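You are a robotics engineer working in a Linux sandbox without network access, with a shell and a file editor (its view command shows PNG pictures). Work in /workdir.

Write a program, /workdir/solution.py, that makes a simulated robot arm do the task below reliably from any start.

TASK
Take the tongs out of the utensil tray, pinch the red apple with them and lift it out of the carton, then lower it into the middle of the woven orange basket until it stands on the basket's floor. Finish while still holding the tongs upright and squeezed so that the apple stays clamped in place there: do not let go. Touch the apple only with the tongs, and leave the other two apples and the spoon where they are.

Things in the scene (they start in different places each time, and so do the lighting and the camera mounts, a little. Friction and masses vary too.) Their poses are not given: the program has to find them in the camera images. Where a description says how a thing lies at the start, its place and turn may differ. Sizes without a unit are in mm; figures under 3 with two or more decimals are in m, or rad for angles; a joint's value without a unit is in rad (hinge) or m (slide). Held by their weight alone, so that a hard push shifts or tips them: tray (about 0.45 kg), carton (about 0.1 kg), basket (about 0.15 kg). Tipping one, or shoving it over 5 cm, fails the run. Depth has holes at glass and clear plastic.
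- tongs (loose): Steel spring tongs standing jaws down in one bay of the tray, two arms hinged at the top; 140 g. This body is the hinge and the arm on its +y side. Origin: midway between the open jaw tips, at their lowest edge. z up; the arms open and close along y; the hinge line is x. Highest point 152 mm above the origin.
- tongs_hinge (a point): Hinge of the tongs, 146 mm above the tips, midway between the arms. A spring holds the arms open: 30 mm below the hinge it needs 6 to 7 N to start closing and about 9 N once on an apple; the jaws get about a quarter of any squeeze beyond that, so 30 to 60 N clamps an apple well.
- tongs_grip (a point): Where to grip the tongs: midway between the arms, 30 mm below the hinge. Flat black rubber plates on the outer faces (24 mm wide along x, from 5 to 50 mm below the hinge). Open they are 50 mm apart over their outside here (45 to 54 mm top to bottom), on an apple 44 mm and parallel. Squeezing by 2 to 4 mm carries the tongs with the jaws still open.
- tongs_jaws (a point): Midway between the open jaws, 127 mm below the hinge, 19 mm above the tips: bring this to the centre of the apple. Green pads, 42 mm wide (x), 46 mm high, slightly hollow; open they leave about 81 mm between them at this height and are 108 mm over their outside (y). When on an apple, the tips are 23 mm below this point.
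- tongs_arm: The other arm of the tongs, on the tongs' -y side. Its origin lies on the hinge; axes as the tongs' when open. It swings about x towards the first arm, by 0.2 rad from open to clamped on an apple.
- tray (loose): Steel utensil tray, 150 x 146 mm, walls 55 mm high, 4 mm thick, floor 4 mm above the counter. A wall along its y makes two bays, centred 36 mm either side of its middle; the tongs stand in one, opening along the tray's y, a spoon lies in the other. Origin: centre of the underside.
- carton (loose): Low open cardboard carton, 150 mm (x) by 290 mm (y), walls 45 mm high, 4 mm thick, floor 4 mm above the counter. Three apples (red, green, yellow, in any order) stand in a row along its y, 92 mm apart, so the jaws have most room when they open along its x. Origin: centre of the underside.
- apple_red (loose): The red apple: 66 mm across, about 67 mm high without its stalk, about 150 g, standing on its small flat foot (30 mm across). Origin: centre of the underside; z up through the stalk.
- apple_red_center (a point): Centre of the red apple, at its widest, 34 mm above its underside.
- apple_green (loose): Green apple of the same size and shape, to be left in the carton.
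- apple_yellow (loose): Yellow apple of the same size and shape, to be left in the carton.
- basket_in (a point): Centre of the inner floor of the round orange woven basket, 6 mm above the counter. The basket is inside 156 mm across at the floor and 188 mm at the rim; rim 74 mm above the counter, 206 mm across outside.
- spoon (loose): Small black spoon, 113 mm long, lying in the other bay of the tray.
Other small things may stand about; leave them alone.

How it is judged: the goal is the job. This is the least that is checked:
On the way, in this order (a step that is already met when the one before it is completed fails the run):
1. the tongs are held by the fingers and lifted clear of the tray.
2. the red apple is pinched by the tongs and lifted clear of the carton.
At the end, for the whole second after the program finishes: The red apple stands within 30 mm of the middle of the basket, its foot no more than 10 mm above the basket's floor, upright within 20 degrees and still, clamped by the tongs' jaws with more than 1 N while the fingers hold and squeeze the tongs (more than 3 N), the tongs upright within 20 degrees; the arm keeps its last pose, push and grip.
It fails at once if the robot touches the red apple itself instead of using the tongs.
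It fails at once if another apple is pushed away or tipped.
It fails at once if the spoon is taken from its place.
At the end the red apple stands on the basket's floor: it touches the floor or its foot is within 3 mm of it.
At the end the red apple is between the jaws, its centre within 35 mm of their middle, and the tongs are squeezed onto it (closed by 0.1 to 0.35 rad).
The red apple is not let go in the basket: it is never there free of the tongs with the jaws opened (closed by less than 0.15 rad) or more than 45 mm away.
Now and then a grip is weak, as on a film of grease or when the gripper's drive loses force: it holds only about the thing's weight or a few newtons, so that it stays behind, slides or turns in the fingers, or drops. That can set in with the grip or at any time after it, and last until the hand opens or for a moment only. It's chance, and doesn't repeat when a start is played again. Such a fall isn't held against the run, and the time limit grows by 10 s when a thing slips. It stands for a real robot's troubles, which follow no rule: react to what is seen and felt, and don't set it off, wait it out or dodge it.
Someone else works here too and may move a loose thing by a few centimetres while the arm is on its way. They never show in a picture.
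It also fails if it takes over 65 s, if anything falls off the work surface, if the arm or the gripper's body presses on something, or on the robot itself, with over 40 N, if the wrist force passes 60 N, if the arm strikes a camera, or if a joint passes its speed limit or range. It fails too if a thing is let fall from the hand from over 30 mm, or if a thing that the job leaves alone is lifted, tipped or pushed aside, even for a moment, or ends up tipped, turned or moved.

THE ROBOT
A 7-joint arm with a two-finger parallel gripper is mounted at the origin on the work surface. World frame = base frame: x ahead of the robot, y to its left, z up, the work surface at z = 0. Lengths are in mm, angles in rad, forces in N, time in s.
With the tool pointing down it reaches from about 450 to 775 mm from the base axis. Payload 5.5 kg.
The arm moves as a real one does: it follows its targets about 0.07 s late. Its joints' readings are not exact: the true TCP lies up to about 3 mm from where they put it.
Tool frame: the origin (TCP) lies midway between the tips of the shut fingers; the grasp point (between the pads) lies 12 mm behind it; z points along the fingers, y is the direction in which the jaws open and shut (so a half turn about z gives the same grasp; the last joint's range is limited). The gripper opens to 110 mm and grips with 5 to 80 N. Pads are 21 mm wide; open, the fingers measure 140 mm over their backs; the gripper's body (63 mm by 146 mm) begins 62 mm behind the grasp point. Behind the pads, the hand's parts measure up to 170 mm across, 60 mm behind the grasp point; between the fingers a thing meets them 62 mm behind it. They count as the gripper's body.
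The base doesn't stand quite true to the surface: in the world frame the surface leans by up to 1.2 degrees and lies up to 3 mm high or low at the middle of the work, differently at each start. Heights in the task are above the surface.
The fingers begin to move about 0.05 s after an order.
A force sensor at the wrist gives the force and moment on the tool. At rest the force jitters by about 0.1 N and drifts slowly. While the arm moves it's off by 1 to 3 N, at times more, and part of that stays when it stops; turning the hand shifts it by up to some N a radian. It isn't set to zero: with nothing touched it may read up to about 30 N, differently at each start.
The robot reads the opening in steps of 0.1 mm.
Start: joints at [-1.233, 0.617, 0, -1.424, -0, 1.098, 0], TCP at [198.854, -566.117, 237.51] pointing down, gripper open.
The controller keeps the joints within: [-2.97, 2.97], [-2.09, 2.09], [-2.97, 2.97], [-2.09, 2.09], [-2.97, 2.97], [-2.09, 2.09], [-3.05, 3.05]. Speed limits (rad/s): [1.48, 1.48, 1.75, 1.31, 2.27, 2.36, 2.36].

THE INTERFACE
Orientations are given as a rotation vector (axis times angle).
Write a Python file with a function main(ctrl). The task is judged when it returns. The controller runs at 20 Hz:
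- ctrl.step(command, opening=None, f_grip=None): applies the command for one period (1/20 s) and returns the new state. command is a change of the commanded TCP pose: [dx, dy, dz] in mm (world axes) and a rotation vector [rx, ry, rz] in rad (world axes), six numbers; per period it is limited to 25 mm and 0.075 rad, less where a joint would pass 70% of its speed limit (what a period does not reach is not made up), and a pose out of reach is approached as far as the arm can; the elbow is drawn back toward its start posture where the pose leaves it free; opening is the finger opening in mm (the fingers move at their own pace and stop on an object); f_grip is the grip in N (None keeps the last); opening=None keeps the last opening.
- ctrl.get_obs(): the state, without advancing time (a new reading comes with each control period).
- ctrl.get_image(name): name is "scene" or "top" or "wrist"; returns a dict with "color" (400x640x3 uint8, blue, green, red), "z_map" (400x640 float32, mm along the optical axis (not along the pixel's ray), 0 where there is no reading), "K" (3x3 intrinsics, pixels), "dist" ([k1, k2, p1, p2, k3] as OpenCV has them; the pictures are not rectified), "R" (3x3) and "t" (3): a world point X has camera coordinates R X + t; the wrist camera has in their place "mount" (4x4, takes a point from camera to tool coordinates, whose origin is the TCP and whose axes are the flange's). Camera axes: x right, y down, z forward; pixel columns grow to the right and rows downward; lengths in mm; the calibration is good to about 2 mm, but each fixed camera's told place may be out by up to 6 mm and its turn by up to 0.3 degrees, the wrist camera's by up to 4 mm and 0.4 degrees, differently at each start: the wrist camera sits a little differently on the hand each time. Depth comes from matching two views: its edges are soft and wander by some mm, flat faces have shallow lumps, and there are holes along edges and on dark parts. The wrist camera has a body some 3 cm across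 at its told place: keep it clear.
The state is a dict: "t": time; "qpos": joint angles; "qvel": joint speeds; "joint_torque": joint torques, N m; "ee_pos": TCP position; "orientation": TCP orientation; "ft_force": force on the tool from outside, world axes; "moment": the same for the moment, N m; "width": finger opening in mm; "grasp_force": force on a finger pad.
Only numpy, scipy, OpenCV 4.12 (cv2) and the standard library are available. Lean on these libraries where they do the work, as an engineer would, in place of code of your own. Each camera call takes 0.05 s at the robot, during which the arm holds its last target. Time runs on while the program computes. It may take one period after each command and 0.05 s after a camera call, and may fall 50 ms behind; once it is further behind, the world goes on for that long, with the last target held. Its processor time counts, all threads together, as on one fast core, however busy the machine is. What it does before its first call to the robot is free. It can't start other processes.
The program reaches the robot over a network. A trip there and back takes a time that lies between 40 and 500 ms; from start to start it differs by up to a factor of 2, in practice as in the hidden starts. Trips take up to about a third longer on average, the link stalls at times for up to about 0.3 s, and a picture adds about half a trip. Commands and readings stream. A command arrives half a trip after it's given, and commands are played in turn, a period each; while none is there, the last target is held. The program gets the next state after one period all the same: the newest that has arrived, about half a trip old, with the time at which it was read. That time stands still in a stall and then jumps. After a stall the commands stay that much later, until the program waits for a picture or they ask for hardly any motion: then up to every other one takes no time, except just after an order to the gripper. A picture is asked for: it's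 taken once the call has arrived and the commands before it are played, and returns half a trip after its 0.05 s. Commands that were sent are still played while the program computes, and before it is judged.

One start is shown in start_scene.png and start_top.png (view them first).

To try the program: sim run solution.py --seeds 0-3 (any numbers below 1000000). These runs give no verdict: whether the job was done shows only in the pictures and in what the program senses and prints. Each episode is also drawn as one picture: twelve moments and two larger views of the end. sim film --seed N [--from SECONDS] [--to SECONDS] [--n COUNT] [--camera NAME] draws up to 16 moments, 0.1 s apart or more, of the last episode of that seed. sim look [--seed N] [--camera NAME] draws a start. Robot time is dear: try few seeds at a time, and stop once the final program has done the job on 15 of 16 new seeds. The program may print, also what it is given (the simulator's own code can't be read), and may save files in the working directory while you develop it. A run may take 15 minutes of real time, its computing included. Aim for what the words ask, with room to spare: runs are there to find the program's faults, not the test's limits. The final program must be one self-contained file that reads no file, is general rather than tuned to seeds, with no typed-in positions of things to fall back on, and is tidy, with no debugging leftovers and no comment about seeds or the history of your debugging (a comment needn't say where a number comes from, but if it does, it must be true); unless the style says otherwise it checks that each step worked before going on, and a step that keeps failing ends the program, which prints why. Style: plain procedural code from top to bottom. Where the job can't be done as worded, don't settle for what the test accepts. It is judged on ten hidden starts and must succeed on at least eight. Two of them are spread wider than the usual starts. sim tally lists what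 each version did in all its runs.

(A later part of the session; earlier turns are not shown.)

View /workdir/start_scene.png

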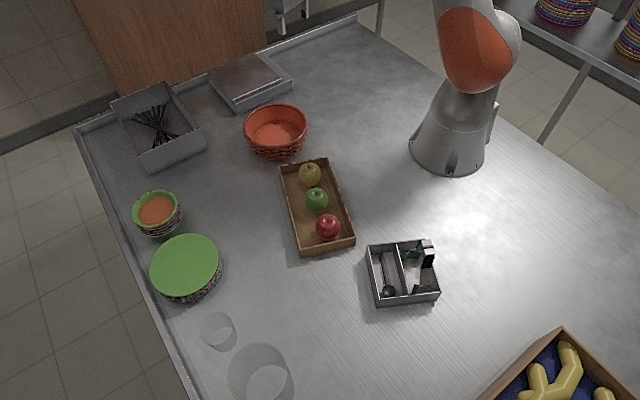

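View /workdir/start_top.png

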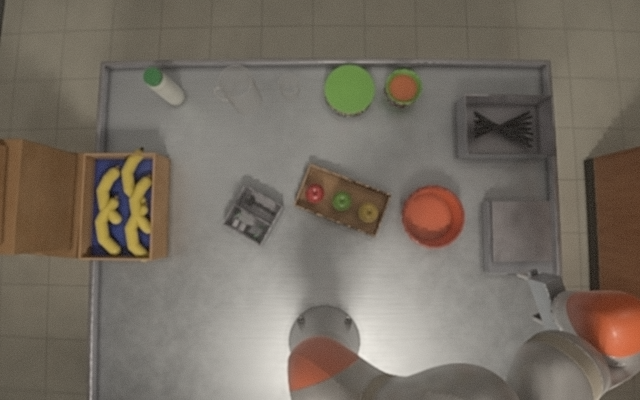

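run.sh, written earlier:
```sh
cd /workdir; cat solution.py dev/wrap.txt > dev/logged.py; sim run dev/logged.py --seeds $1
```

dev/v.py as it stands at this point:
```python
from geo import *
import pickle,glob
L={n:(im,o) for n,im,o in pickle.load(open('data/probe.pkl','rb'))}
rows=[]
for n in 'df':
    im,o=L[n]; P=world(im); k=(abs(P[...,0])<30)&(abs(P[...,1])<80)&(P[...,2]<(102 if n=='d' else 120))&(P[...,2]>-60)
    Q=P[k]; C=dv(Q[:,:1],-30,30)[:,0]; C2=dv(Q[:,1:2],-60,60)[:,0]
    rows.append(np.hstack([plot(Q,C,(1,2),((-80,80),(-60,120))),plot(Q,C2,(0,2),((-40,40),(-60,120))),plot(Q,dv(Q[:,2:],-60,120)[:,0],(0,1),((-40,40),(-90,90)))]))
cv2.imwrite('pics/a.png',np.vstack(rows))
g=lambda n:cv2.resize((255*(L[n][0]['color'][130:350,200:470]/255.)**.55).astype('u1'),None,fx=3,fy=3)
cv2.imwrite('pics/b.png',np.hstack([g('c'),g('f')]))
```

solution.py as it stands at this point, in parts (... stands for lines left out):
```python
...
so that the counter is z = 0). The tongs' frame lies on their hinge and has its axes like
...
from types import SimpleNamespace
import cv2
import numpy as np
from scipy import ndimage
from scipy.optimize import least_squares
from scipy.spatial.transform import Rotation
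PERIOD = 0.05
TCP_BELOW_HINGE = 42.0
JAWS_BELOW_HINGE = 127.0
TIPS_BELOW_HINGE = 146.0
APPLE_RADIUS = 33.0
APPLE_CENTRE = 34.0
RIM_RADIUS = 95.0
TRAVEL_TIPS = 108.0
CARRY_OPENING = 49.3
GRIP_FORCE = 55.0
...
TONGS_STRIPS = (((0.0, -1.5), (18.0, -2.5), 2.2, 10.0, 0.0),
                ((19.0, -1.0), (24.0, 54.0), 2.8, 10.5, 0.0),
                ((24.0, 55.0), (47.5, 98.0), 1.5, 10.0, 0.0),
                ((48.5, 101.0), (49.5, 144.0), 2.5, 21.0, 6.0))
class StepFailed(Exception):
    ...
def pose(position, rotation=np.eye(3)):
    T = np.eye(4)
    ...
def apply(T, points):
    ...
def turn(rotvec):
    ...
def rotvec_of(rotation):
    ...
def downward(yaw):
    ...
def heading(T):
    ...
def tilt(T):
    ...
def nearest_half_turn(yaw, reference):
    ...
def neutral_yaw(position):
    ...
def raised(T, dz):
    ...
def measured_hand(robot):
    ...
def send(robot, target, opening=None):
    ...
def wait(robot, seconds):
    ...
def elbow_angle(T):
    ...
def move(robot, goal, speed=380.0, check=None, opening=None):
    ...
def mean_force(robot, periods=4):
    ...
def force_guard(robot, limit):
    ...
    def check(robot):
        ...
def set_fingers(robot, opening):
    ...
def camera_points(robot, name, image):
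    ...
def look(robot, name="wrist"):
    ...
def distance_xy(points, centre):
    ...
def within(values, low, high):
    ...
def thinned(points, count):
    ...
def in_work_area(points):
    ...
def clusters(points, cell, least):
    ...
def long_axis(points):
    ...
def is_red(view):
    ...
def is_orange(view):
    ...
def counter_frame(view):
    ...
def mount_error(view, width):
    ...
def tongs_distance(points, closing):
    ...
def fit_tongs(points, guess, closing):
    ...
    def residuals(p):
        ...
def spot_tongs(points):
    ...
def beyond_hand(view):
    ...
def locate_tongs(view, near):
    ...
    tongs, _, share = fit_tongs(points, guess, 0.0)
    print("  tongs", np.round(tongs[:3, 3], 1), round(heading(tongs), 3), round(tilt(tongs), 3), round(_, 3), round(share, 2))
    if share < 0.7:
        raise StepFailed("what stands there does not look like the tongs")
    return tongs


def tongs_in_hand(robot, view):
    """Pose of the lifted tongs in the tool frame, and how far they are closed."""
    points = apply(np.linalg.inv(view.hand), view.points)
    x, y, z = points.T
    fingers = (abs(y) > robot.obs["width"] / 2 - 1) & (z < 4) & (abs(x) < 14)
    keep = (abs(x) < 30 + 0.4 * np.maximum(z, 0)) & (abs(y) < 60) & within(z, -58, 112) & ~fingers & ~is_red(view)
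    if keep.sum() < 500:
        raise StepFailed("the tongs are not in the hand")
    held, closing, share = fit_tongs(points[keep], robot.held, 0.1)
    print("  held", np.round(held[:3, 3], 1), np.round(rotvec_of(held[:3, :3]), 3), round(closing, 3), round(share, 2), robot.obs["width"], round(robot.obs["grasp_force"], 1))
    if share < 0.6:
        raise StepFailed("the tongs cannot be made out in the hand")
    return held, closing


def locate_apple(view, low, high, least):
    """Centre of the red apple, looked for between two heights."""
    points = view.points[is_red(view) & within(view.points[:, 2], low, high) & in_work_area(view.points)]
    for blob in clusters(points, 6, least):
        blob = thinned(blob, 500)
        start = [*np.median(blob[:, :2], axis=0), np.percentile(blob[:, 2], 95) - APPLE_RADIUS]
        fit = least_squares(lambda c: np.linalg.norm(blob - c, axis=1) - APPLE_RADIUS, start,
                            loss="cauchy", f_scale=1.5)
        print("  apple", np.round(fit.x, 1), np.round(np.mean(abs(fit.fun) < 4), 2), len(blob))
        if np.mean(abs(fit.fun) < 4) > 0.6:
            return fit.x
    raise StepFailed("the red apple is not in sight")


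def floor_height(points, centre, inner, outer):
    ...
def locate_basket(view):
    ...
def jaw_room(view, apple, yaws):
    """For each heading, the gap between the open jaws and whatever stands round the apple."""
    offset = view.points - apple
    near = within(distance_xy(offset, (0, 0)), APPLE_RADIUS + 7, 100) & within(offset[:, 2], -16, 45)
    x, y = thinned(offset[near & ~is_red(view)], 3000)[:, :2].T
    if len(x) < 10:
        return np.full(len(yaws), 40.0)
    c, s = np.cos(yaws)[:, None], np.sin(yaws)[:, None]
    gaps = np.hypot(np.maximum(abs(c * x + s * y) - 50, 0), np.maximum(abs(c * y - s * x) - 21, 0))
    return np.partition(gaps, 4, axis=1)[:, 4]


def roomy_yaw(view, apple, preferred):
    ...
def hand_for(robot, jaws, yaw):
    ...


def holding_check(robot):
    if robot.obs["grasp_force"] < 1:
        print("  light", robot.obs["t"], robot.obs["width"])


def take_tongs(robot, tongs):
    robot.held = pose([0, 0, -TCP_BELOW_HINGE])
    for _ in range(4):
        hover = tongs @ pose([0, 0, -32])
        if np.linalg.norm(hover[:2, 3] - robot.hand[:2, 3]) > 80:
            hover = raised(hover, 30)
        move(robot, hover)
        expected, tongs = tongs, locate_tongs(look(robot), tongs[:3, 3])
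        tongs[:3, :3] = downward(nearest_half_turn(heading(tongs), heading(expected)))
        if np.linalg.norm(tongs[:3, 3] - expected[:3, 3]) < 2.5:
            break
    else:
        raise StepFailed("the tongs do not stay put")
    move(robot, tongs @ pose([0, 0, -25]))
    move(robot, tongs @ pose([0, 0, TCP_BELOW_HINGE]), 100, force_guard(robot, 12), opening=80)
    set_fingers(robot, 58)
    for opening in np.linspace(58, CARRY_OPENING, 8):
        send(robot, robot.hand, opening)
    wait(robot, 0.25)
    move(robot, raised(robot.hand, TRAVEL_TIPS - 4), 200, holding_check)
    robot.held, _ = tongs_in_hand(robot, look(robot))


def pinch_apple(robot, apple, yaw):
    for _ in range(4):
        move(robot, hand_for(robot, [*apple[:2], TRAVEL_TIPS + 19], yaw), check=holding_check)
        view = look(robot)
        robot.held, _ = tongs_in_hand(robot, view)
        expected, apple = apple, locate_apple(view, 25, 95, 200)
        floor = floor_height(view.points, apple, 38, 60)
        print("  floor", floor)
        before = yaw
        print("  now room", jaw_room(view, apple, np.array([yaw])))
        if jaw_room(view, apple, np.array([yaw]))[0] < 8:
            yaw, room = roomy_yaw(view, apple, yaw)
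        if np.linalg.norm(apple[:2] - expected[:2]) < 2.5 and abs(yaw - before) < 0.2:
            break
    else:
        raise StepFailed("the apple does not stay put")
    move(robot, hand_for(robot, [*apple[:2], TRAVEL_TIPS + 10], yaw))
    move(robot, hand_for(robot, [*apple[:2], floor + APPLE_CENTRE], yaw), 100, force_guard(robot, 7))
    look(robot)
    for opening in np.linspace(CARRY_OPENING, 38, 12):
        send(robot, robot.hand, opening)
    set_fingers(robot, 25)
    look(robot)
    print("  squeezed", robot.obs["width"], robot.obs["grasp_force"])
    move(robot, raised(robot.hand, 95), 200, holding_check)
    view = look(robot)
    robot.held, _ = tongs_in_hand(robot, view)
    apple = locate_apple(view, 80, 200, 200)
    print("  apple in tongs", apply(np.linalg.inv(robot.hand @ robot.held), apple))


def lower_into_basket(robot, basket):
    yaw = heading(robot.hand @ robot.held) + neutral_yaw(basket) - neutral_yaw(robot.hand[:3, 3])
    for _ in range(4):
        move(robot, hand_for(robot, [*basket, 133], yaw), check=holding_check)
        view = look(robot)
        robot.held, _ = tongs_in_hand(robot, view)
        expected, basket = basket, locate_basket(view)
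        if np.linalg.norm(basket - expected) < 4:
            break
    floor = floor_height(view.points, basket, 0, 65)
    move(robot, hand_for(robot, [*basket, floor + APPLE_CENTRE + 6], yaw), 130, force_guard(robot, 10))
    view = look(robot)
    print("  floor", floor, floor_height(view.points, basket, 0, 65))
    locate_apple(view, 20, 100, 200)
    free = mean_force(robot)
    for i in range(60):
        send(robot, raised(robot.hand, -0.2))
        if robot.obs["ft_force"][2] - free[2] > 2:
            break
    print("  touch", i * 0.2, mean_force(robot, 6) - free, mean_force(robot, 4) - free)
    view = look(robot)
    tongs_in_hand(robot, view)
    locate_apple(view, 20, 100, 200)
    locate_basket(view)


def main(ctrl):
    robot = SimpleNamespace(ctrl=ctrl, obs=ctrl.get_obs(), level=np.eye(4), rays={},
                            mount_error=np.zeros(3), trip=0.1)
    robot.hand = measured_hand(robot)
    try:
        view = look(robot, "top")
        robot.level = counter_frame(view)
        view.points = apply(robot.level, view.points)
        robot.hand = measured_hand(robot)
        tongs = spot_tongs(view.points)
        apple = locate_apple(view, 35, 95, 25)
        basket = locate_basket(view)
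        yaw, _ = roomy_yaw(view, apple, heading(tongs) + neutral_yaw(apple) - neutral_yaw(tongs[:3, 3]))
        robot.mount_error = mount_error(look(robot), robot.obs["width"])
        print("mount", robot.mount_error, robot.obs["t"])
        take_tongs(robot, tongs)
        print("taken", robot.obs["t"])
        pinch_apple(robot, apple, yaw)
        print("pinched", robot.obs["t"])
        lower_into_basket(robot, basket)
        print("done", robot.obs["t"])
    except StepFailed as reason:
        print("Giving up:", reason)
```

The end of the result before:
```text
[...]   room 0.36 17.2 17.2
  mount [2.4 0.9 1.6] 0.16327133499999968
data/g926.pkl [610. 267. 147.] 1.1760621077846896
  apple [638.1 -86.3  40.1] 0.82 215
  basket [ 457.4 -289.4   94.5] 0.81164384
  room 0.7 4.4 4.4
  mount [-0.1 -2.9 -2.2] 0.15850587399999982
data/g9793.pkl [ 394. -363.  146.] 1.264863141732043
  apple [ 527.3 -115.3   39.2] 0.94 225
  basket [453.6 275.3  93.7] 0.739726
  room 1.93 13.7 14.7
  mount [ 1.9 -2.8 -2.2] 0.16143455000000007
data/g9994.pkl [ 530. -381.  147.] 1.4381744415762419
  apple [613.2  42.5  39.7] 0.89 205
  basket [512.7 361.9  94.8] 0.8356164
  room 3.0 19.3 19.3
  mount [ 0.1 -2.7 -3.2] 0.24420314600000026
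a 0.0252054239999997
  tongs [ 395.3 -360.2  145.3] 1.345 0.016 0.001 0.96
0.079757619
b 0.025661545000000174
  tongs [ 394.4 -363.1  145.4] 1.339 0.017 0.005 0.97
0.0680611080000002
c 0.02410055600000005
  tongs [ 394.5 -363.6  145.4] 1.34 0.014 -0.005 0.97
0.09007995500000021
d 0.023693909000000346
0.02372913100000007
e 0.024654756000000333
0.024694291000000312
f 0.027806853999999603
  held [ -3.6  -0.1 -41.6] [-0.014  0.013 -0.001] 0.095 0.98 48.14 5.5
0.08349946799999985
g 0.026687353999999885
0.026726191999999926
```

```bash
cd /workdir; sed -i 's/abs(c \* x + s \* y) - 50, 0), np.maximum(abs(c \* y - s \* x) - 21, 0))/along - 50 + 6 * np.minimum(across \/ 21, 1) ** 2, 0), np.maximum(across - 21, 0))/; s/^    gaps = np.hypot/    along, across = abs(c * x + s * y), abs(c * y - s * x)\n    gaps = np.hypot/' solution.py; sh dev/run.sh 8-9
```

```text
seed 8: ran (22.72 s, 0.51 s of it while the program computed)
  peaks (forces smoothed over 0.04 s; joint_speed as a share of its limit): {'wrist_N': 10.22, 'joint_speed': 0.38}; upsets: ['basket was moved 16 mm at 18.1 s']
  printed:
      apple [555.5 -19.3  38.5] 0.93 201
      basket [425.  390.6  94.6] 0.7910959
      room 2.27 14.8 14.8
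    mount [ 0.86498652  0.06105865 -1.83305907] 0.7583
      tongs [ 352.6 -298.5  144.6] 1.666 0.017 -0.009 0.95
      tongs [ 352.7 -300.   144.6] 1.671 0.005 -0.009 0.95
      held [ -0.2  -0.4 -43.6] [-0.002  0.01  -0.002] 0.076 0.97 49.445 5.1
    taken 7.3667
      held [  0.   -0.4 -43.4] [-0.002  0.003  0.   ] 0.075 0.98 49.445 5.1
      apple [562.8 -16.1  36.2] 0.94 558
      floor -0.0806427001953125
      now room [11.41025024]
      held [ -0.1   0.1 -43.5] [ 0.003  0.006 -0.001] 0.076 0.98 49.445 5.1
      apple [562.7 -16.2  36.2] 0.94 557
      floor -0.06787109375
      now room [9.8743438]
      squeezed 43.355 54.979920387268066
      held [ -0.    0.4 -44.7] [0.007 0.004 0.002] 0.212 0.8 43.355 55.0
      apple [562.5 -16.1 131.1] 0.94 535
      apple in tongs [9.87079147e-02 3.59647121e-01 1.26023127e+02]
    pinched 14.6083
      held [ -0.1  -0.  -44.8] [ 0.001  0.006 -0.001] 0.217 0.83 43.355 55.0
      basket [425.2 396.6  94. ] 0.7910959
      held [ -0.1   0.3 -44.8] [0.005 0.007 0.002] 0.217 0.85 43.355 55.0
      basket [424.9 396.7  94.1] 0.7705479
      floor 2.699859619140625 2.67791748046875
      apple [425.1 472.4  70.1] 0.13 501
      apple [424.7 396.6  43.7] 0.93 506
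      touch 5.0 [-1.03089138 -0.52627653  6.8490651 ] [-1.04552727 -0.44981025  6.65331849]
      held [ -0.4   0.3 -44.7] [0.005 0.01  0.008] 0.215 0.69 43.355 55.0
      apple [434.8 472.8  70.4] 0.11 503
      apple [424.8 396.7  38.9] 0.92 507
      basket [433.8 409.1  93.8] 0.52226025
    done 21.3333
    LOG 90022
seed 9: ran (23.16 s, 0.75 s of it while the program computed)
  peaks (forces smoothed over 0.04 s; joint_speed as a share of its limit): {'wrist_N': 7.25, 'joint_speed': 0.36}; upsets: ['basket was moved 22 mm at 19.6 s']
  printed:
      apple [635.3 -88.3  39.1] 0.89 221
      basket [ 456.7 -289.2   94.5] 0.79452056
      room 0.8 7.7 7.7
    mount [-0.16203324 -3.02018862 -2.14604808] 0.7
      tongs [606.2 266.8 148.1] 1.169 0.021 -0.003 0.95
      tongs [605.5 264.4 148. ] 1.175 0.008 -0.001 0.97
      held [ -0.    0.3 -42. ] [0.004 0.005 0.002] 0.068 0.97 49.445 5.2
    taken 9.775
      held [ -0.    0.1 -42.1] [0.001 0.002 0.   ] 0.068 0.97 49.445 5.2
      apple [631.9 -91.9  38.2] 0.93 556
      floor 2.18328857421875
      now room [2.10682268]
      room 0.9 2.6 3.2
      held [ -0.    0.5 -42.1] [0.005 0.004 0.   ] 0.069 0.98 49.445 5.2
      apple [632.2 -91.7  38.3] 0.93 549
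      floor 2.267059326171875
      now room [3.02589045]
      room 0.96 3.3 3.3
      squeezed 43.355 54.99134123325348
      held [ -0.1  -0.9 -49. ] [-0.015  0.006  0.001] 0.267 0.77 43.355 55.0
      apple [632.2 -91.7 132.8] 0.93 521
      apple in tongs [ -0.32142145  -1.2983436  132.32449481]
    pinched 16.725
      held [ -0.2   0.1 -48.1] [0.003 0.007 0.001] 0.238 0.89 43.355 55.0
      basket [ 453.7 -294.5   93.6] 0.78424656
      held [ -0.    0.  -48.2] [0.003 0.003 0.002] 0.238 0.89 43.355 55.0
      basket [ 454.  -294.4   93.6] 0.78424656
      floor 3.897552490234375 3.775054931640625
      apple [ 478.6 -352.2   72. ] 0.17 549
      apple [ 453.8 -294.    39.8] 0.94 504
      touch 0.2 [-0.22386119  0.15415075  3.07936761] [-0.2003971   0.07997451  2.81300975]
      held [ -2.    0.7 -42.7] [-0.056 -0.202  0.115] 0.091 0.38 43.355 55.0
    Giving up: the tongs cannot be made out in the hand
    LOG 73046
seed 8 drawn, picture: /workdir/pics/film_15_8.png
seed 9 drawn, picture: /workdir/pics/film_15_9.png
2 run
```

```bash
cd /workdir; cat > dev/show.py <<'E'
import sys,pickle,cv2,numpy as np
L=pickle.load(open('data/r%s.pkl'%sys.argv[1],'rb'))
a=int(sys.argv[2]) if len(sys.argv)>2 else 0
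T=[]
for n,im,o in L['img'][a:a+12]:
    c=(255*(im['color']/255.)**.7).astype('u1'); cv2.putText(c,'%.2f w%.1f f%.1f'%(o['t'],o['width'],o['grasp_force']),(5,20),0,.6,(0,255,255),2); T.append(c)
while len(T)%3: T.append(T[0]*0)
cv2.imwrite('pics/a.png',np.vstack([np.hstack(T[i:i+3]) for i in range(0,len(T),3)]))
E
cat > dev/tr.py <<'E'
import sys,pickle,numpy as np
L=pickle.load(open('data/r%s.pkl'%sys.argv[1],'rb'))
for o,op in L['obs'][::int(sys.argv[4]) if len(sys.argv)>4 else 1]:
    if float(sys.argv[2])<o['t']<float(sys.argv[3]): print('%.2f'%o['t'],o['ee_pos'].round(1),o['ft_force'].round(1),'%.1f %.1f'%(o['width'],o['grasp_force']),op)
E
python3 dev/show.py 73046 4; python3 dev/tr.py 73046 12.5 21.5 2
```

View /workdir/pics/a.png

```text
12.59 [634.8 -90.1 210.6] [-6.1 -3.9 -9.6] 49.4 5.2 None
12.69 [634.8 -90.2 206.1] [ -6.3  -3.9 -10.8] 49.4 5.2 None
12.79 [634.7 -90.2 202.8] [ -6.8  -4.2 -11.8] 49.4 5.2 None
12.89 [634.8 -90.2 201.4] [ -6.5  -4.2 -10. ] 49.4 5.2 None
12.98 [634.8 -90.2 198.4] [-6.6 -4.  -9.7] 49.4 5.2 None
13.09 [634.7 -90.3 192.5] [ -6.8  -3.8 -10.3] 49.4 5.2 None
13.19 [634.6 -90.4 185.2] [-7.1 -4.8 -9.9] 49.4 5.2 None
13.28 [634.5 -90.4 177.3] [-6.2 -4.2 -9.9] 49.4 5.2 None
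13.39 [634.3 -90.5 167. ] [ -6.8  -4.3 -10.5] 49.4 5.2 None
13.49 [634.2 -90.6 157.2] [ -6.6  -3.7 -11. ] 49.4 5.2 None
13.59 [634.1 -90.7 147.6] [ -6.5  -3.8 -11.3] 49.4 5.2 None
13.69 [633.9 -90.7 138.9] [ -6.4  -4.2 -11. ] 49.4 5.2 None
13.79 [633.8 -90.8 131.5] [ -6.4  -4.  -11. ] 49.4 5.2 None
13.88 [633.7 -90.8 126.2] [ -6.4  -3.9 -11. ] 49.4 5.2 None
13.99 [633.7 -90.9 122.3] [ -6.4  -3.9 -11.1] 49.4 5.2 None
14.08 [633.7 -90.9 121. ] [ -6.5  -3.9 -10.9] 49.4 5.2 None
14.19 [633.7 -90.9 120.9] [ -6.5  -4.  -10.7] 49.4 5.2 None
14.41 [633.7 -90.9 120.9] [ -6.3  -4.1 -10.7] 49.4 5.2 48.27272727272727
14.51 [633.7 -90.9 120.9] [ -6.4  -4.1 -10.7] 48.6 5.4 46.21818181818182
14.61 [633.7 -90.9 120.9] [ -6.3  -4.1 -10.7] 46.7 5.8 44.163636363636364
14.71 [633.7 -90.9 120.9] [ -6.3  -4.  -10.6] 44.7 6.4 42.10909090909091
14.81 [633.7 -90.9 120.9] [ -6.4  -4.  -10.5] 43.4 55.0 40.054545454545455
14.91 [633.7 -90.9 120.9] [ -6.3  -4.1 -10.6] 43.4 55.0 38.0
15.01 [633.7 -90.9 120.9] [ -6.4  -4.  -10.5] 43.4 55.0 None
15.10 [633.7 -90.9 120.9] [ -6.5  -3.9 -10.6] 43.4 55.0 None
15.21 [633.7 -90.9 120.9] [ -6.4  -4.1 -10.5] 43.4 55.0 None
15.31 [633.7 -90.9 120.9] [ -6.4  -4.  -10.6] 43.4 55.0 None
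15.41 [633.7 -90.9 120.9] [ -6.4  -4.1 -10.6] 43.4 55.0 None
15.50 [633.7 -90.9 120.9] [ -6.5  -4.  -10.5] 43.4 55.0 None
15.72 [633.7 -90.9 120.9] [ -6.6  -4.4 -10.4] 43.4 55.0 None
15.82 [633.6 -90.9 121.9] [ -6.6  -4.2 -13.7] 43.4 55.0 None
15.93 [633.6 -90.8 129.8] [ -6.5  -4.2 -13.8] 43.4 55.0 None
16.02 [633.8 -90.6 144.2] [ -6.6  -4.1 -13.4] 43.4 55.0 None
16.12 [634.2 -90.5 162.7] [ -6.5  -3.1 -12.8] 43.4 55.0 None
16.22 [634.5 -90.4 180.7] [ -6.8  -4.3 -11.8] 43.4 55.0 None
16.32 [634.8 -90.2 199.4] [ -6.4  -4.3 -10.4] 43.4 55.0 None
16.42 [635.  -90.1 210.5] [-6.5 -3.3 -9.6] 43.4 55.0 None
16.52 [635.  -90.1 215.7] [ -6.4  -4.1 -10.8] 43.4 55.0 None
16.62 [634.9 -90.1 215.9] [ -6.5  -4.2 -12.1] 43.4 55.0 None
16.94 [634.8 -90.2 215.8] [ -6.1  -3.4 -12.3] 43.4 55.0 None
17.03 [632.8 -93.7 215.8] [ -5.2  -1.6 -12.6] 43.4 55.0 None
17.09 [629.7 -99.4 215.8] [ -5.1  -2.5 -12.5] 43.4 55.0 None
17.24 [ 620.  -116.3  215.8] [ -2.8   2.1 -12.4] 43.4 55.0 None
17.34 [ 609.5 -132.5  215.6] [ -4.8  -3.1 -12.9] 43.4 55.0 None
17.44 [ 592.4 -157.6  215.5] [ -6.   -4.  -11.3] 43.4 55.0 None
17.54 [ 571.8 -184.4  215.3] [ -5.8  -5.2 -12.5] 43.4 55.0 None
17.64 [ 548.9 -210.6  215.2] [ -5.7  -5.5 -12.1] 43.4 55.0 None
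17.74 [ 525.4 -234.4  215.1] [ -6.8  -5.7 -12.2] 43.4 55.0 None
17.83 [ 504.9 -252.9  214.9] [ -7.   -5.6 -12.4] 43.4 55.0 None
17.93 [ 485.5 -268.7  214.8] [ -8.   -5.7 -11.7] 43.4 55.0 None
18.03 [ 470.8 -279.7  214.7] [ -7.9  -6.  -12.2] 43.4 55.0 None
18.14 [ 461.6 -286.2  214.6] [ -9.2  -6.  -12.1] 43.4 55.0 None
18.24 [ 459.6 -287.6  214.6] [ -6.8  -4.6 -11.9] 43.4 55.0 None
18.60 [ 459.7 -287.5  214.6] [ -5.6  -3.2 -12.1] 43.4 55.0 None
18.71 [ 458.3 -289.9  215. ] [ -5.8  -4.  -12.1] 43.4 55.0 None
18.81 [ 456.6 -292.6  215.5] [ -7.3  -5.2 -11.5] 43.4 55.0 None
18.91 [ 456.5 -292.8  215.6] [ -6.4  -4.1 -11.9] 43.4 55.0 None
19.20 [ 456.6 -292.7  215.5] [ -6.5  -4.1 -11.5] 43.4 55.0 None
19.29 [ 456.6 -292.8  213.9] [ -6.4  -4.4 -10.8] 43.4 55.0 None
19.40 [ 456.6 -292.8  208.5] [ -6.4  -4.4 -10.9] 43.4 55.0 None
19.50 [ 456.5 -292.9  200.4] [ -6.2  -4.2 -11.4] 43.4 55.0 None
19.60 [ 456.4 -292.9  189.8] [ -6.9  -4.7 -11.5] 43.4 55.0 None
19.70 [ 456.2 -293.   177.7] [ -6.2  -4.1 -12.1] 43.4 55.0 None
19.80 [ 456.1 -293.1  165. ] [ -6.   -3.8 -12. ] 43.4 55.0 None
19.90 [ 456.  -293.1  152.9] [ -6.4  -4.4 -12.3] 43.4 55.0 None
20.00 [ 455.8 -293.2  142.2] [ -6.5  -4.4 -12.5] 43.4 55.0 None
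20.10 [ 455.7 -293.2  133.8] [ -6.4  -4.2 -13.2] 43.4 55.0 None
20.20 [ 455.6 -293.3  128.4] [ -6.2  -4.2 -12.8] 43.4 55.0 None
20.30 [ 455.6 -293.3  126.5] [-7.4 -4.3 -7.5] 43.4 55.0 None
20.40 [ 455.7 -293.3  126.4] [-7.2 -4.  -8.4] 43.4 55.0 None
20.62 [ 455.7 -293.3  126.4] [-7.  -4.2 -8.9] 43.4 55.0 None
20.72 [ 455.7 -293.3  126.4] [-6.9 -4.1 -8.8] 43.4 55.0 None
20.82 [ 455.7 -293.3  126.4] [-7.1 -3.9 -6.4] 43.4 55.0 None
20.86 [ 455.8 -293.4  126.3] [-7.2 -3.8 -5.5] 43.4 55.0 None
21.02 [ 455.8 -293.4  126.1] [-7.1 -4.1 -5.9] 43.4 55.0 None
21.12 [ 455.8 -293.4  126.1] [-7.2 -4.1 -6. ] 43.4 55.0 None
21.21 [ 455.8 -293.4  126.1] [-7.2 -4.1 -6.1] 43.4 55.0 None
21.32 [ 455.8 -293.4  126.1] [-7.2 -4.  -6. ] 43.4 55.0 None
21.42 [ 455.8 -293.4  126.1] [-7.2 -4.1 -6. ] 43.4 55.0 None
```

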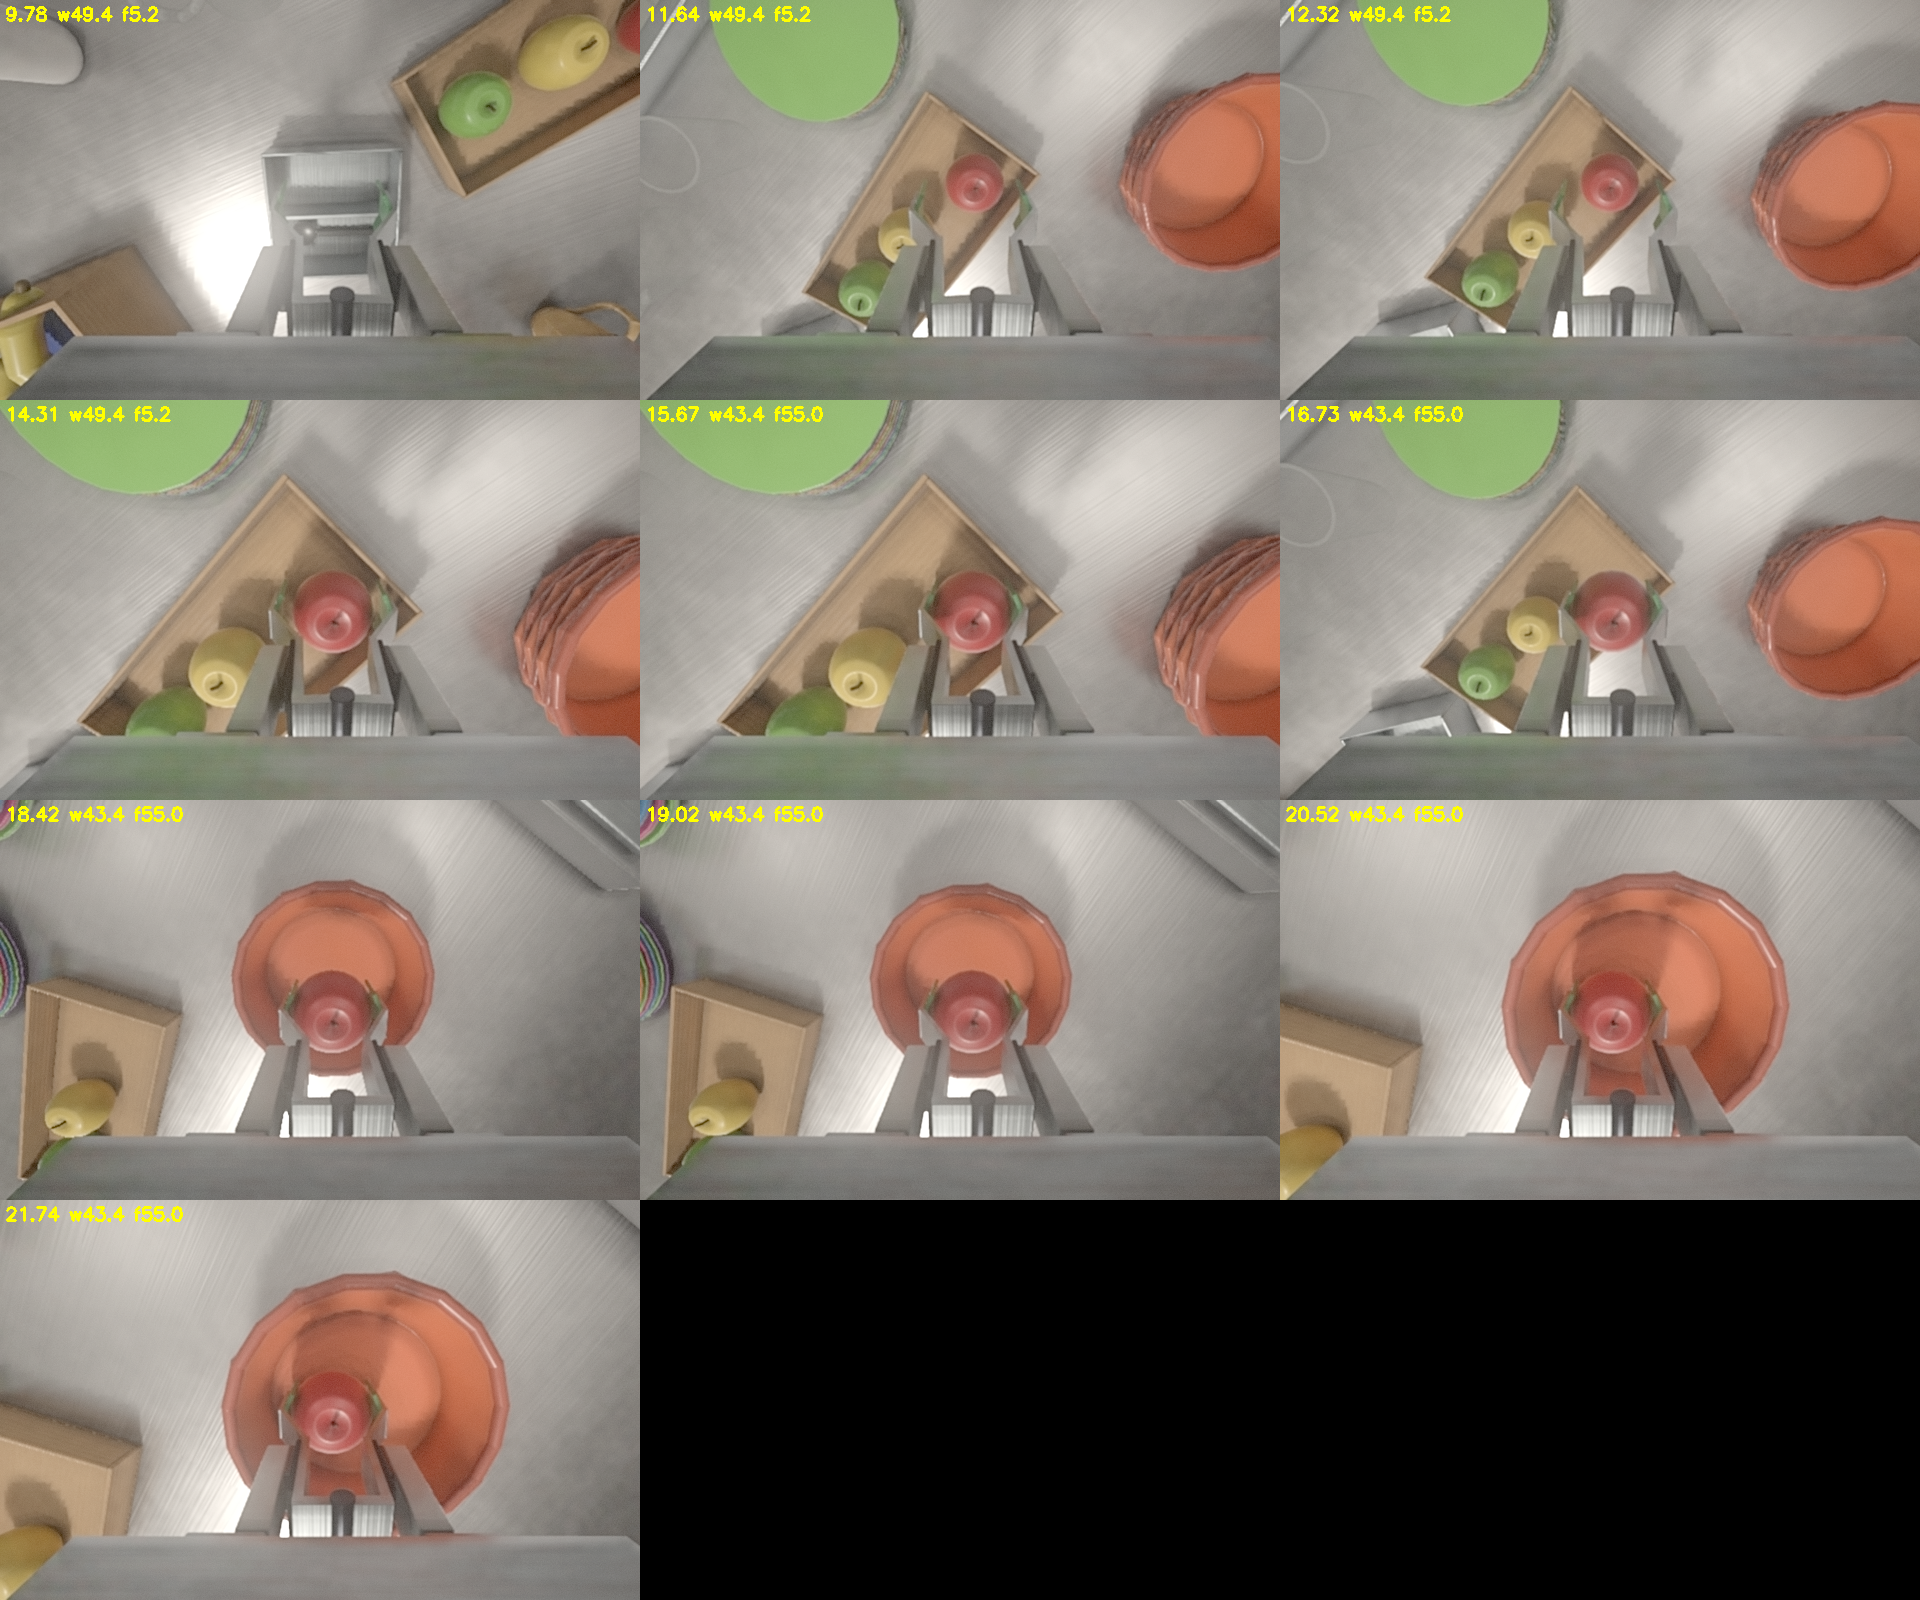

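```bash
cd /workdir; python3 - <<'E'
s=open('solution.py').read()
a=s.index('def tongs_in_hand'); b=s.index('def locate_apple')
s=s[:a]+'''def tongs_in_hand(robot, view):
    """Pose of the lifted tongs in the tool frame, and how far they are closed."""
    points = apply(np.linalg.inv(view.hand), view.points)
    x, y, z = points.T
    fingers = (abs(y) > robot.obs["width"] / 2 - 1) & (z < 4) & (abs(x) < 14)
    between_jaws = (abs(y) < 27) & (z > 28)
    keep = ((abs(x) < 30 + 0.6 * np.maximum(z, 0)) & (abs(y) < 56) & within(z, -58, 56)
            & ~fingers & ~between_jaws)
    if keep.sum() < 500:
        raise StepFailed("the tongs are not in the hand")
    held, closing, share = fit_tongs(points[keep], robot.held, 0.12)
    print("  held", np.round(held[:3, 3], 1), np.round(rotvec_of(held[:3, :3]), 3), round(closing, 3), round(share, 2), robot.obs["width"], round(robot.obs["grasp_force"], 1), round(robot.obs["t"], 1))
    if share < 0.6:
        raise StepFailed("the tongs cannot be made out in the hand")
    return held, closing


'''+s[b:]
s=s.replace('''def locate_apple(view, low, high, least):
    """Centre of the red apple, looked for between two heights."""
    points = view.points[is_red(view) & within(view.points[:, 2], low, high) & in_work_area(view.points)]
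''','''def locate_apple(view, near=None, reach=120):
    """Centre of the red apple: near a point, or else standing anywhere on the counter."""
    if near is None:
        region, least = within(view.points[:, 2], 35, 95) & in_work_area(view.points), 25
    else:
        region, least = (distance_xy(view.points, near) < reach) & within(view.points[:, 2] - near[2], -15, 55), 200
    points = view.points[is_red(view) & region]
''')
a=s.index('def take_tongs'); b=s.index('def main')
s=s[:a]+'''def take_tongs(robot, tongs):
    robot.held = pose([0, 0, -TCP_BELOW_HINGE])
    for _ in range(5):
        hover = tongs @ pose([0, 0, -22])
        if np.linalg.norm(hover[:2, 3] - robot.hand[:2, 3]) > 80:
            hover = raised(hover, 35)
        move(robot, hover)
        expected, tongs = tongs, locate_tongs(look(robot), tongs[:3, 3])
        tongs[:3, :3] = downward(nearest_half_turn(heading(tongs), heading(expected)))
        if np.linalg.norm(tongs[:3, 3] - expected[:3, 3]) < 4 and robot.hand[2, 3] < tongs[2, 3] + 35:
            break
    else:
        raise StepFailed("the tongs do not stay put")
    move(robot, tongs @ pose([0, 0, TCP_BELOW_HINGE]), 100, force_guard(robot, 12))
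    tongs_in_hand(robot, look(robot))
    set_fingers(robot, 58)
    for opening in np.linspace(58, CARRY_OPENING, 8):
        send(robot, robot.hand, opening)
    wait(robot, 0.25)
    move(robot, raised(robot.hand, TRAVEL_TIPS - 4), 200, holding_check)
    robot.held, _ = tongs_in_hand(robot, look(robot))


def pinch_apple(robot, apple, yaw):
    tips = TRAVEL_TIPS
    for _ in range(6):
        move(robot, hand_for(robot, [*apple[:2], tips + 19], yaw), check=holding_check)
        view = look(robot)
        robot.held, _ = tongs_in_hand(robot, view)
        expected, apple = apple, locate_apple(view, apple)
        before = yaw
        room = jaw_room(view, apple, np.array([yaw]))[0]
        print("  now room", room)
        if room < 8 and tips == TRAVEL_TIPS:
            yaw, room = roomy_yaw(view, apple, yaw)
        if np.linalg.norm(apple[:2] - expected[:2]) < 3 and abs(yaw - before) < 0.2 and tips < TRAVEL_TIPS:
            break
        tips = apple[2] + 45 if np.linalg.norm(apple[:2] - expected[:2]) < 12 and abs(yaw - before) < 0.2 else TRAVEL_TIPS
    else:
        raise StepFailed("the apple does not stay put")
    opening = CARRY_OPENING - np.clip((8.5 - room) / 3, 0, 2.3)
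    move(robot, hand_for(robot, apple + [0, 0, 1], yaw), 100, force_guard(robot, 7), opening)
    view = look(robot)
    tongs_in_hand(robot, view)
    locate_apple(view, apple, 50)
    for opening in np.linspace(opening, 41, 10):
        send(robot, robot.hand, opening)
    set_fingers(robot, 25)
    move(robot, raised(robot.hand, 95), 200, holding_check)
    view = look(robot)
    robot.held, _ = tongs_in_hand(robot, view)
    apple = locate_apple(view, apple + [0, 0, 95], 50)
    robot.apple = apply(np.linalg.inv(robot.hand @ robot.held), apple)
    print("  apple in tongs", robot.apple)


def lower_into_basket(robot, basket):
    yaw = heading(robot.hand @ robot.held) + neutral_yaw(basket) - neutral_yaw(robot.hand[:3, 3])
    move(robot, hand_for(robot, [*basket, 133], yaw), check=holding_check)
    view = look(robot)
    robot.held, _ = tongs_in_hand(robot, view)
    basket = locate_basket(view)
    floor = floor_height(view.points, basket, 0, 65)
    move(robot, hand_for(robot, [*basket, 125], yaw), check=holding_check)
    for _ in range(3):
        move(robot, hand_for(robot, [*basket, floor + APPLE_CENTRE + 7], yaw), 130, force_guard(robot, 10))
        view = look(robot)
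        robot.held, _ = tongs_in_hand(robot, view)
        expected, basket = basket, locate_basket(view)
        if np.linalg.norm(basket - expected) < 4:
            break
    apple = locate_apple(view, np.r_[basket, 45], 50)
    free = mean_force(robot)
    for i in range(80):
        send(robot, raised(robot.hand, -0.2))
        if robot.obs["ft_force"][2] - free[2] > 2:
            break
    print("  touch", apple[2] - floor, i * 0.2, mean_force(robot, 6) - free, mean_force(robot, 4) - free)
    view = look(robot)
    tongs_in_hand(robot, view)
    locate_apple(view, apple, 50)
    locate_basket(view)


'''+s[b:]
s=s.replace("locate_apple(view, 35, 95, 25)","locate_apple(view)")
s=s.replace('''    if robot.obs["grasp_force"] < 1:
        print("  light", robot.obs["t"], robot.obs["width"])''','''    pass''')
open('solution.py','w').write(s)
E
sh dev/run.sh 0-5
```

```text
seed 0: ran (20.17 s, 0.83 s of it while the program computed)
  peaks (forces smoothed over 0.04 s; joint_speed as a share of its limit): {'wrist_N': 8.43, 'joint_speed': 0.52}
  printed:
      apple [ 524.1 -118.5   39. ] 0.93 226
      basket [453.3 275.   93.6] 0.75342464
      room 0.51 20.4 20.5
    mount [ 1.88908885 -2.80911353 -1.97458605] 0.7833
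      tongs [ 395.3 -361.   145.7] 1.337 0.011 0.001 0.96
      tongs [ 394.5 -363.1  145.6] 1.343 0.009 -0.011 0.96
      held [ -0.3   0.2 -45.2] [-0.018  0.002  0.006] -0.002 0.88 110.49000000000001 0.0 4.5
      held [ -0.2   0.2 -42.8] [-0.002  0.     0.001] 0.069 0.97 49.445 5.2 6.8
    taken 6.7917
      held [ -0.2  -0.  -43. ] [-0.005 -0.    -0.004] 0.069 0.97 49.445 5.2 8.8
      apple [ 527.3 -113.7   37. ] 0.95 545
      now room 17.081820520460553
      held [ -0.1   0.  -42.9] [-0.004 -0.001 -0.   ] 0.069 0.97 49.445 5.2 9.6
      apple [ 527.3 -113.8   36.9] 0.95 528
      now room 0.0
      held [ -0.2   0.3 -43.6] [-0.001 -0.001  0.003] 0.123 0.96 47.125 5.7 11.0
      apple [ 526.9 -114.1   36.9] 0.94 522
      held [ -0.3   0.6 -44.1] [-0.011 -0.     0.014] 0.169 0.96 43.355 55.0 13.1
      apple [ 527.5 -113.9  131.8] 0.94 530
      apple in tongs [-1.29142720e-01 -1.32646302e+00  1.29384368e+02]
    pinched 13.0917
      held [ -0.3   0.4 -44.1] [-0.016 -0.001  0.011] 0.169 0.96 43.355 55.0 15.2
      basket [451.4 278.4  94. ] 0.8356164
      held [ -0.4   0.4 -44.2] [-0.016  0.002  0.01 ] 0.17 0.96 43.355 55.0 16.9
      basket [451.9 277.5  93.6] 0.49828768
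      apple [450.7 276.8  41.6] 0.94 545
      touch 38.74000386432743 2.8000000000000003 [-0.65456295 -1.21233033  5.74395356] [-0.62569474 -1.22614757  5.79821148]
      held [ -0.4   1.8 -44. ] [ 0.012 -0.001  0.019] 0.141 0.94 43.355 55.0 18.7
      apple [450.6 276.6  39. ] 0.95 544
      basket [451.9 277.5  93.6] 0.5068493
    done 18.7417
    LOG 65159
seed 1: ran (23.32 s, 0.78 s of it while the program computed)
  peaks (forces smoothed over 0.04 s; joint_speed as a share of its limit): {'wrist_N': 7.47, 'joint_speed': 0.37}
  printed:
      apple [632.6 -65.2  39.2] 0.86 229
      basket [ 415.9 -311.7   93.6] 0.80136985
      room 0.53 19.0 19.0
    mount [ 1.65893333  1.20039162 -1.04090431] 0.7333
      tongs [532.  284.3 148.4] 2.14 0.008 -0.009 0.95
      tongs [531.9 284.2 148.4] 2.134 0.006 -0.008 0.96
      held [ -0.1   0.  -42.7] [ 0.003  0.004 -0.003] -0.002 0.87 110.49000000000001 0.0 7.6
      held [ -0.2  -0.1 -43.4] [ 0.001  0.007 -0.004] 0.069 0.98 49.445 5.1 9.9
    taken 9.8833
      held [ -0.3  -0.2 -43.5] [-0.     0.007 -0.004] 0.069 0.98 49.445 5.1 12.3
      apple [638.6 -69.6  40.7] 0.94 530
      now room 19.232347498349267
      held [ -0.3  -0.2 -43.4] [-0.     0.007 -0.007] 0.068 0.98 49.445 5.1 13.0
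      apple [638.6 -69.9  40.8] 0.93 593
      now room 21.168895528776545
      held [ -0.3  -0.1 -43.4] [ 0.002  0.006 -0.006] 0.069 0.95 49.445 5.1 14.4
      apple [638.6 -70.2  40.9] 0.93 562
      held [ -0.4   0.4 -44.3] [-0.009  0.007 -0.001] 0.168 0.98 43.355 55.0 16.5
      apple [638.7 -70.1 135.8] 0.91 517
      apple in tongs [-1.05276398e-01 -1.66178952e+00  1.28870175e+02]
    pinched 16.5083
      held [ -0.6   1.3 -44.2] [0.014 0.009 0.004] 0.136 0.93 43.355 55.0 18.4
      basket [ 418.8 -318.2   93.6] 0.84246576
      held [ -0.5   1.6 -44.2] [0.017 0.008 0.006] 0.138 0.92 43.355 55.0 20.0
      basket [ 418.6 -319.2   93.2] 0.45719177
      apple [ 418.9 -318.1   46.5] 0.94 538
      touch 39.30125222378221 2.8000000000000003 [0.41473819 0.11890201 5.77243781] [0.43070446 0.16335784 5.79374599]
      held [ -0.6   1.5 -44.2] [0.015 0.009 0.007] 0.136 0.93 43.355 55.0 21.9
      apple [ 419.2 -318.1   44.1] 0.93 541
      basket [ 418.6 -319.2   93.2] 0.45034248
    done 21.9
    LOG 73210
seed 2: ran (22.16 s, 1.0 s of it while the program computed)
  peaks (forces smoothed over 0.04 s; joint_speed as a share of its limit): {'wrist_N': 7.11, 'joint_speed': 0.35}; upsets: ['basket was moved 19 mm at 17.1 s']
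  printed:
      apple [596.6 -72.1  39. ] 0.89 235
      basket [538.1 364.2  94.7] 0.72602737
      room 2.65 14.1 14.8
    mount [ 3.01869243 -1.88653387  0.34704968] 0.725
      tongs [ 537.8 -308.   145.8] 1.259 0.006 -0.012 0.97
      tongs [ 538.  -308.5  146. ] 1.274 0.008 -0.007 0.95
      held [  0.1   1.1 -42.3] [-0.011  0.     0.006] -0.037 0.85 110.49000000000001 0.0 5.2
      held [ -0.    1.  -43.3] [0.028 0.003 0.002] 0.036 0.97 49.445 5.1 7.5
    taken 7.475
      held [ -0.    0.2 -43.3] [-0.01   0.001  0.005] 0.035 0.98 49.445 5.1 9.6
      apple [595.8 -70.9  36.8] 0.94 602
      now room 8.235264674968567
      held [ -0.1   0.9 -43.3] [0.027 0.003 0.001] 0.036 0.96 49.445 5.1 10.4
      apple [595.8 -70.8  36.8] 0.94 560
      now room 7.789656814018147
      held [ -0.1   0.3 -43.3] [-0.009  0.001  0.007] 0.041 0.97 49.154999999999994 5.2 11.8
      apple [595.6 -71.2  36.7] 0.95 502
      held [ -0.1   0.7 -44.4] [-0.003  0.     0.01 ] 0.169 0.96 43.355 55.0 13.9
      apple [593.5 -70.2 131.7] 0.94 544
      apple in tongs [  0.8963528   -1.5211911  129.17253837]
    pinched 13.95
      held [ -0.2   0.8 -44.3] [-0.002  0.     0.013] 0.167 0.97 43.355 55.0 16.3
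      basket [534.7 367.7  94.4] 0.81164384
      held [ -0.3   0.7 -44.3] [-0.005  0.002  0.015] 0.166 0.91 43.355 55.0 18.0
      basket [551.  358.7  94.2] 0.5650685
      held [ -0.2   0.2 -44.6] [0.006 0.004 0.005] 0.203 0.98 43.355 55.0 18.8
      basket [551.5 358.8  94. ] 0.5787671
      apple [552.8 358.3  40.6] 0.95 500
      touch 38.886436742678725 2.8000000000000003 [ 0.52652122 -0.15577989  5.65008781] [ 1.03785793 -0.05399041  5.86606333]
      held [ -0.2   0.8 -44.3] [-0.002  0.002  0.014] 0.166 0.97 43.355 55.0 20.7
      apple [553.2 358.4  38.4] 0.94 503
      basket [551.4 358.5  94.1] 0.5787671
    done 20.7417
    LOG 67591
seed 3: ran (23.55 s, 0.87 s of it while the program computed)
  peaks (forces smoothed over 0.04 s; joint_speed as a share of its limit): {'wrist_N': 9.19, 'joint_speed': 0.38}; upsets: ['basket was moved 25 mm at 2.3 s']
  printed:
      apple [ 638.7 -149.5   39.4] 0.9 233
      basket [ 524.  -308.5   95. ] 0.81164384
      room 0.03 18.8 18.8
    mount [-0.50257618 -1.6397211  -2.66633406] 0.7167
      tongs [456.6 284.5 145.8] 1.229 0.011 -0.011 0.94
      tongs [457.3 285.7 145.8] 1.23 0.007 -0.007 0.94
      held [ -0.7  -0.9 -43.7] [-0.002  0.012 -0.008] 0.014 0.86 110.49000000000001 0.0 7.8
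      held [ -0.7   0.  -43.3] [-0.001  0.007 -0.008] 0.074 0.98 49.445 5.1 10.1
    taken 10.125
      held [ -0.5  -0.  -43.3] [-0.004  0.007 -0.008] 0.073 0.97 49.445 5.1 12.8
      apple [ 640.3 -143.3   35.4] 0.94 565
      now room 16.303647359258935
      held [ -0.6   0.2 -43.2] [-0.001  0.007 -0.005] 0.073 0.97 49.445 5.1 13.6
      apple [ 640.2 -143.7   35.3] 0.94 545
      now room 0.0
      held [ -0.4   0.3 -43.8] [-0.     0.005 -0.003] 0.125 0.96 47.125 5.6 15.0
      apple [ 640.1 -143.9   35.1] 0.93 534
      held [ -0.8   0.5 -44.2] [-0.013  0.01   0.   ] 0.169 0.97 43.355 55.0 17.1
      apple [ 640.4 -143.9  130. ] 0.94 524
      apple in tongs [ -0.41418494  -1.55884918 129.26917853]
    pinched 17.05
      held [ -0.9   0.8 -44.3] [-0.01   0.011  0.001] 0.17 0.96 43.355 55.0 18.5
      basket [ 514.2 -282.8   94.4] 0.72602737
      held [ -0.9   0.7 -44.2] [-0.011  0.01   0.001] 0.17 0.95 43.355 55.0 20.3
      basket [ 513.4 -282.9   94. ] 0.5273973
      apple [ 512.7 -282.8   38.5] 0.91 505
      touch 38.753138852489776 2.6 [-1.19327616  0.22489307  5.49100152] [-1.2092134   0.19848196  5.47900295]
      held [ -0.9   0.8 -44.2] [-0.008  0.009  0.007] 0.17 0.95 43.355 54.9 22.1
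      apple [ 512.6 -282.6   36.1] 0.92 503
      basket [ 513.2 -283.    94. ] 0.53424656
    done 22.1333
    LOG 49818
seed 4: ran (21.14 s, 0.74 s of it while the program computed)
  peaks (forces smoothed over 0.04 s; joint_speed as a share of its limit): {'wrist_N': 7.94, 'joint_speed': 0.51}
  printed:
      apple [416.5 286.8  63. ] 0.15 248
      apple [601.4 -58.7  39. ] 0.89 228
      basket [481.5 295.7  94.4] 0.81164384
      room 0.16 17.2 17.3
    mount [-0.82028412 -1.49951659  2.05548042] 0.7833
      tongs [ 535.1 -239.1  155.8] 1.305 0.003 -0.013 0.97
      tongs [ 535.  -239.6  155.8] 1.308 0.009 -0.008 0.96
      held [ -0.2  -0.1 -42.2] [-0.018  0.001  0.   ] -0.035 0.87 110.49000000000001 0.0 5.7
      held [ -0.3  -0.1 -43.5] [-0.001  0.004 -0.002] 0.078 0.97 49.445 5.1 8.0
    taken 7.9583
      held [ -0.3   0.3 -43.4] [0.004 0.004 0.001] 0.077 0.97 49.445 5.1 10.1
      apple [602.9 -58.9  46.6] 0.95 586
      now room 14.997735680295996
      held [ -0.3  -0.  -43.5] [ 0.001  0.003 -0.   ] 0.077 0.98 49.445 5.1 10.8
      apple [602.9 -59.   46.5] 0.95 529
      now room 14.220787404420637
      held [ -0.2  -0.1 -43.4] [ 0.     0.003 -0.001] 0.077 0.97 49.445 5.1 12.2
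      apple [603.  -59.6  46.6] 0.94 514
      held [ -0.4   0.4 -44.3] [-0.011  0.     0.009] 0.17 0.97 43.355 55.0 14.2
      apple [603.2 -59.5 141.4] 0.95 571
      apple in tongs [ 2.06675573e-03 -1.62982928e+00  1.28879646e+02]
    pinched 14.2333
      held [ -0.5   0.4 -44.3] [-0.01   0.003  0.002] 0.171 0.96 43.355 55.0 16.3
      basket [481.5 297.8  93.1] 0.83219177
      held [ -0.5   0.3 -44.2] [-0.012  0.002  0.006] 0.17 0.97 43.355 55.0 17.9
      basket [482.2 297.4  92.7] 0.47260273
      apple [480.4 296.5  50.8] 0.93 518
      touch 39.300620994465845 3.0 [-1.36500003 -1.34232916  6.49550357] [-1.34956422 -1.38717162  6.32666169]
      held [ -0.5   0.4 -44.3] [-0.009  0.004  0.007] 0.169 0.96 43.355 55.0 19.7
      apple [480.2 296.4  48.1] 0.95 524
      basket [482.1 297.5  92.7] 0.46746576
    done 19.7167
    LOG 70830
seed 5: ran (24.66 s, 0.83 s of it while the program computed)
  peaks (forces smoothed over 0.04 s; joint_speed as a share of its limit): {'wrist_N': 8.4, 'joint_speed': 0.38}
  printed:
      apple [619.9  72.8  38.2] 0.94 202
      basket [ 566.  -339.7   94.7] 0.8287671
      room 0.75 12.3 13.4
    mount [-2.55589134 -2.35040019  1.8176521 ] 0.75
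      tongs [366.2 398.3 152.5] 1.662 0.003 -0.001 0.96
      tongs [366.5 398.1 152.7] 1.664 0.006 -0.001 0.97
      held [ -0.3   0.6 -44.9] [-0.012  0.009 -0.009] -0.007 0.89 110.49000000000001 0.0 8.5
      held [ -0.2   0.1 -43.4] [ 0.004  0.004 -0.004] 0.073 0.97 49.445 5.2 10.8
    taken 10.7667
      held [ -0.2   0.2 -43.3] [ 0.005  0.005 -0.005] 0.071 0.96 49.445 5.2 13.1
      apple [618.2  75.5  42.8] 0.93 544
      now room 9.681627423029761
      held [ -0.1   0.2 -43.3] [ 0.005  0.003 -0.005] 0.072 0.97 49.445 5.2 13.8
      apple [618.3  75.5  42.9] 0.93 625
      now room 0.0
      held [ -0.1   0.5 -43.7] [ 0.009  0.003 -0.003] 0.124 0.91 47.125 5.7 15.2
      apple [618.2  75.1  43.1] 0.94 513
      held [ -0.3   0.7 -44.2] [-0.005  0.004  0.001] 0.169 0.96 43.355 54.9 17.4
      apple [618.5  75.5 137.9] 0.94 504
      apple in tongs [ -0.15084009  -1.61406886 128.75245213]
    pinched 17.45
      held [ -0.2   0.7 -44.3] [-0.004  0.004 -0.001] 0.17 0.97 43.355 54.9 19.7
      basket [ 569.2 -338.5   93.8] 0.8184931
      held [ -0.4   0.7 -44.2] [-0.004  0.004  0.005] 0.168 0.96 43.355 54.9 21.3
      basket [ 569.1 -339.    93.4] 0.5017123
      apple [ 567.6 -338.6   47.2] 0.9 512
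      touch 39.29145807272031 2.6 [-1.53398359  0.26934288  6.31351481] [-1.6121939   0.31787282  6.2505553 ]
      held [ -0.4   0.9 -44.2] [-0.001  0.006 -0.002] 0.168 0.96 43.355 54.9 23.2
      apple [ 567.6 -338.7   44.9] 0.9 513
      basket [ 569.1 -338.9   93.4] 0.510274
    done 23.2083
    LOG 11660
seed 0 drawn, picture: /workdir/pics/film_21_0.png
seed 1 drawn, picture: /workdir/pics/film_21_1.png
seed 2 drawn, picture: /workdir/pics/film_21_2.png
seed 3 drawn, picture: /workdir/pics/film_21_3.png
seed 4 drawn, picture: /workdir/pics/film_21_4.png
seed 5 drawn, picture: /workdir/pics/film_21_5.png
6 run
```

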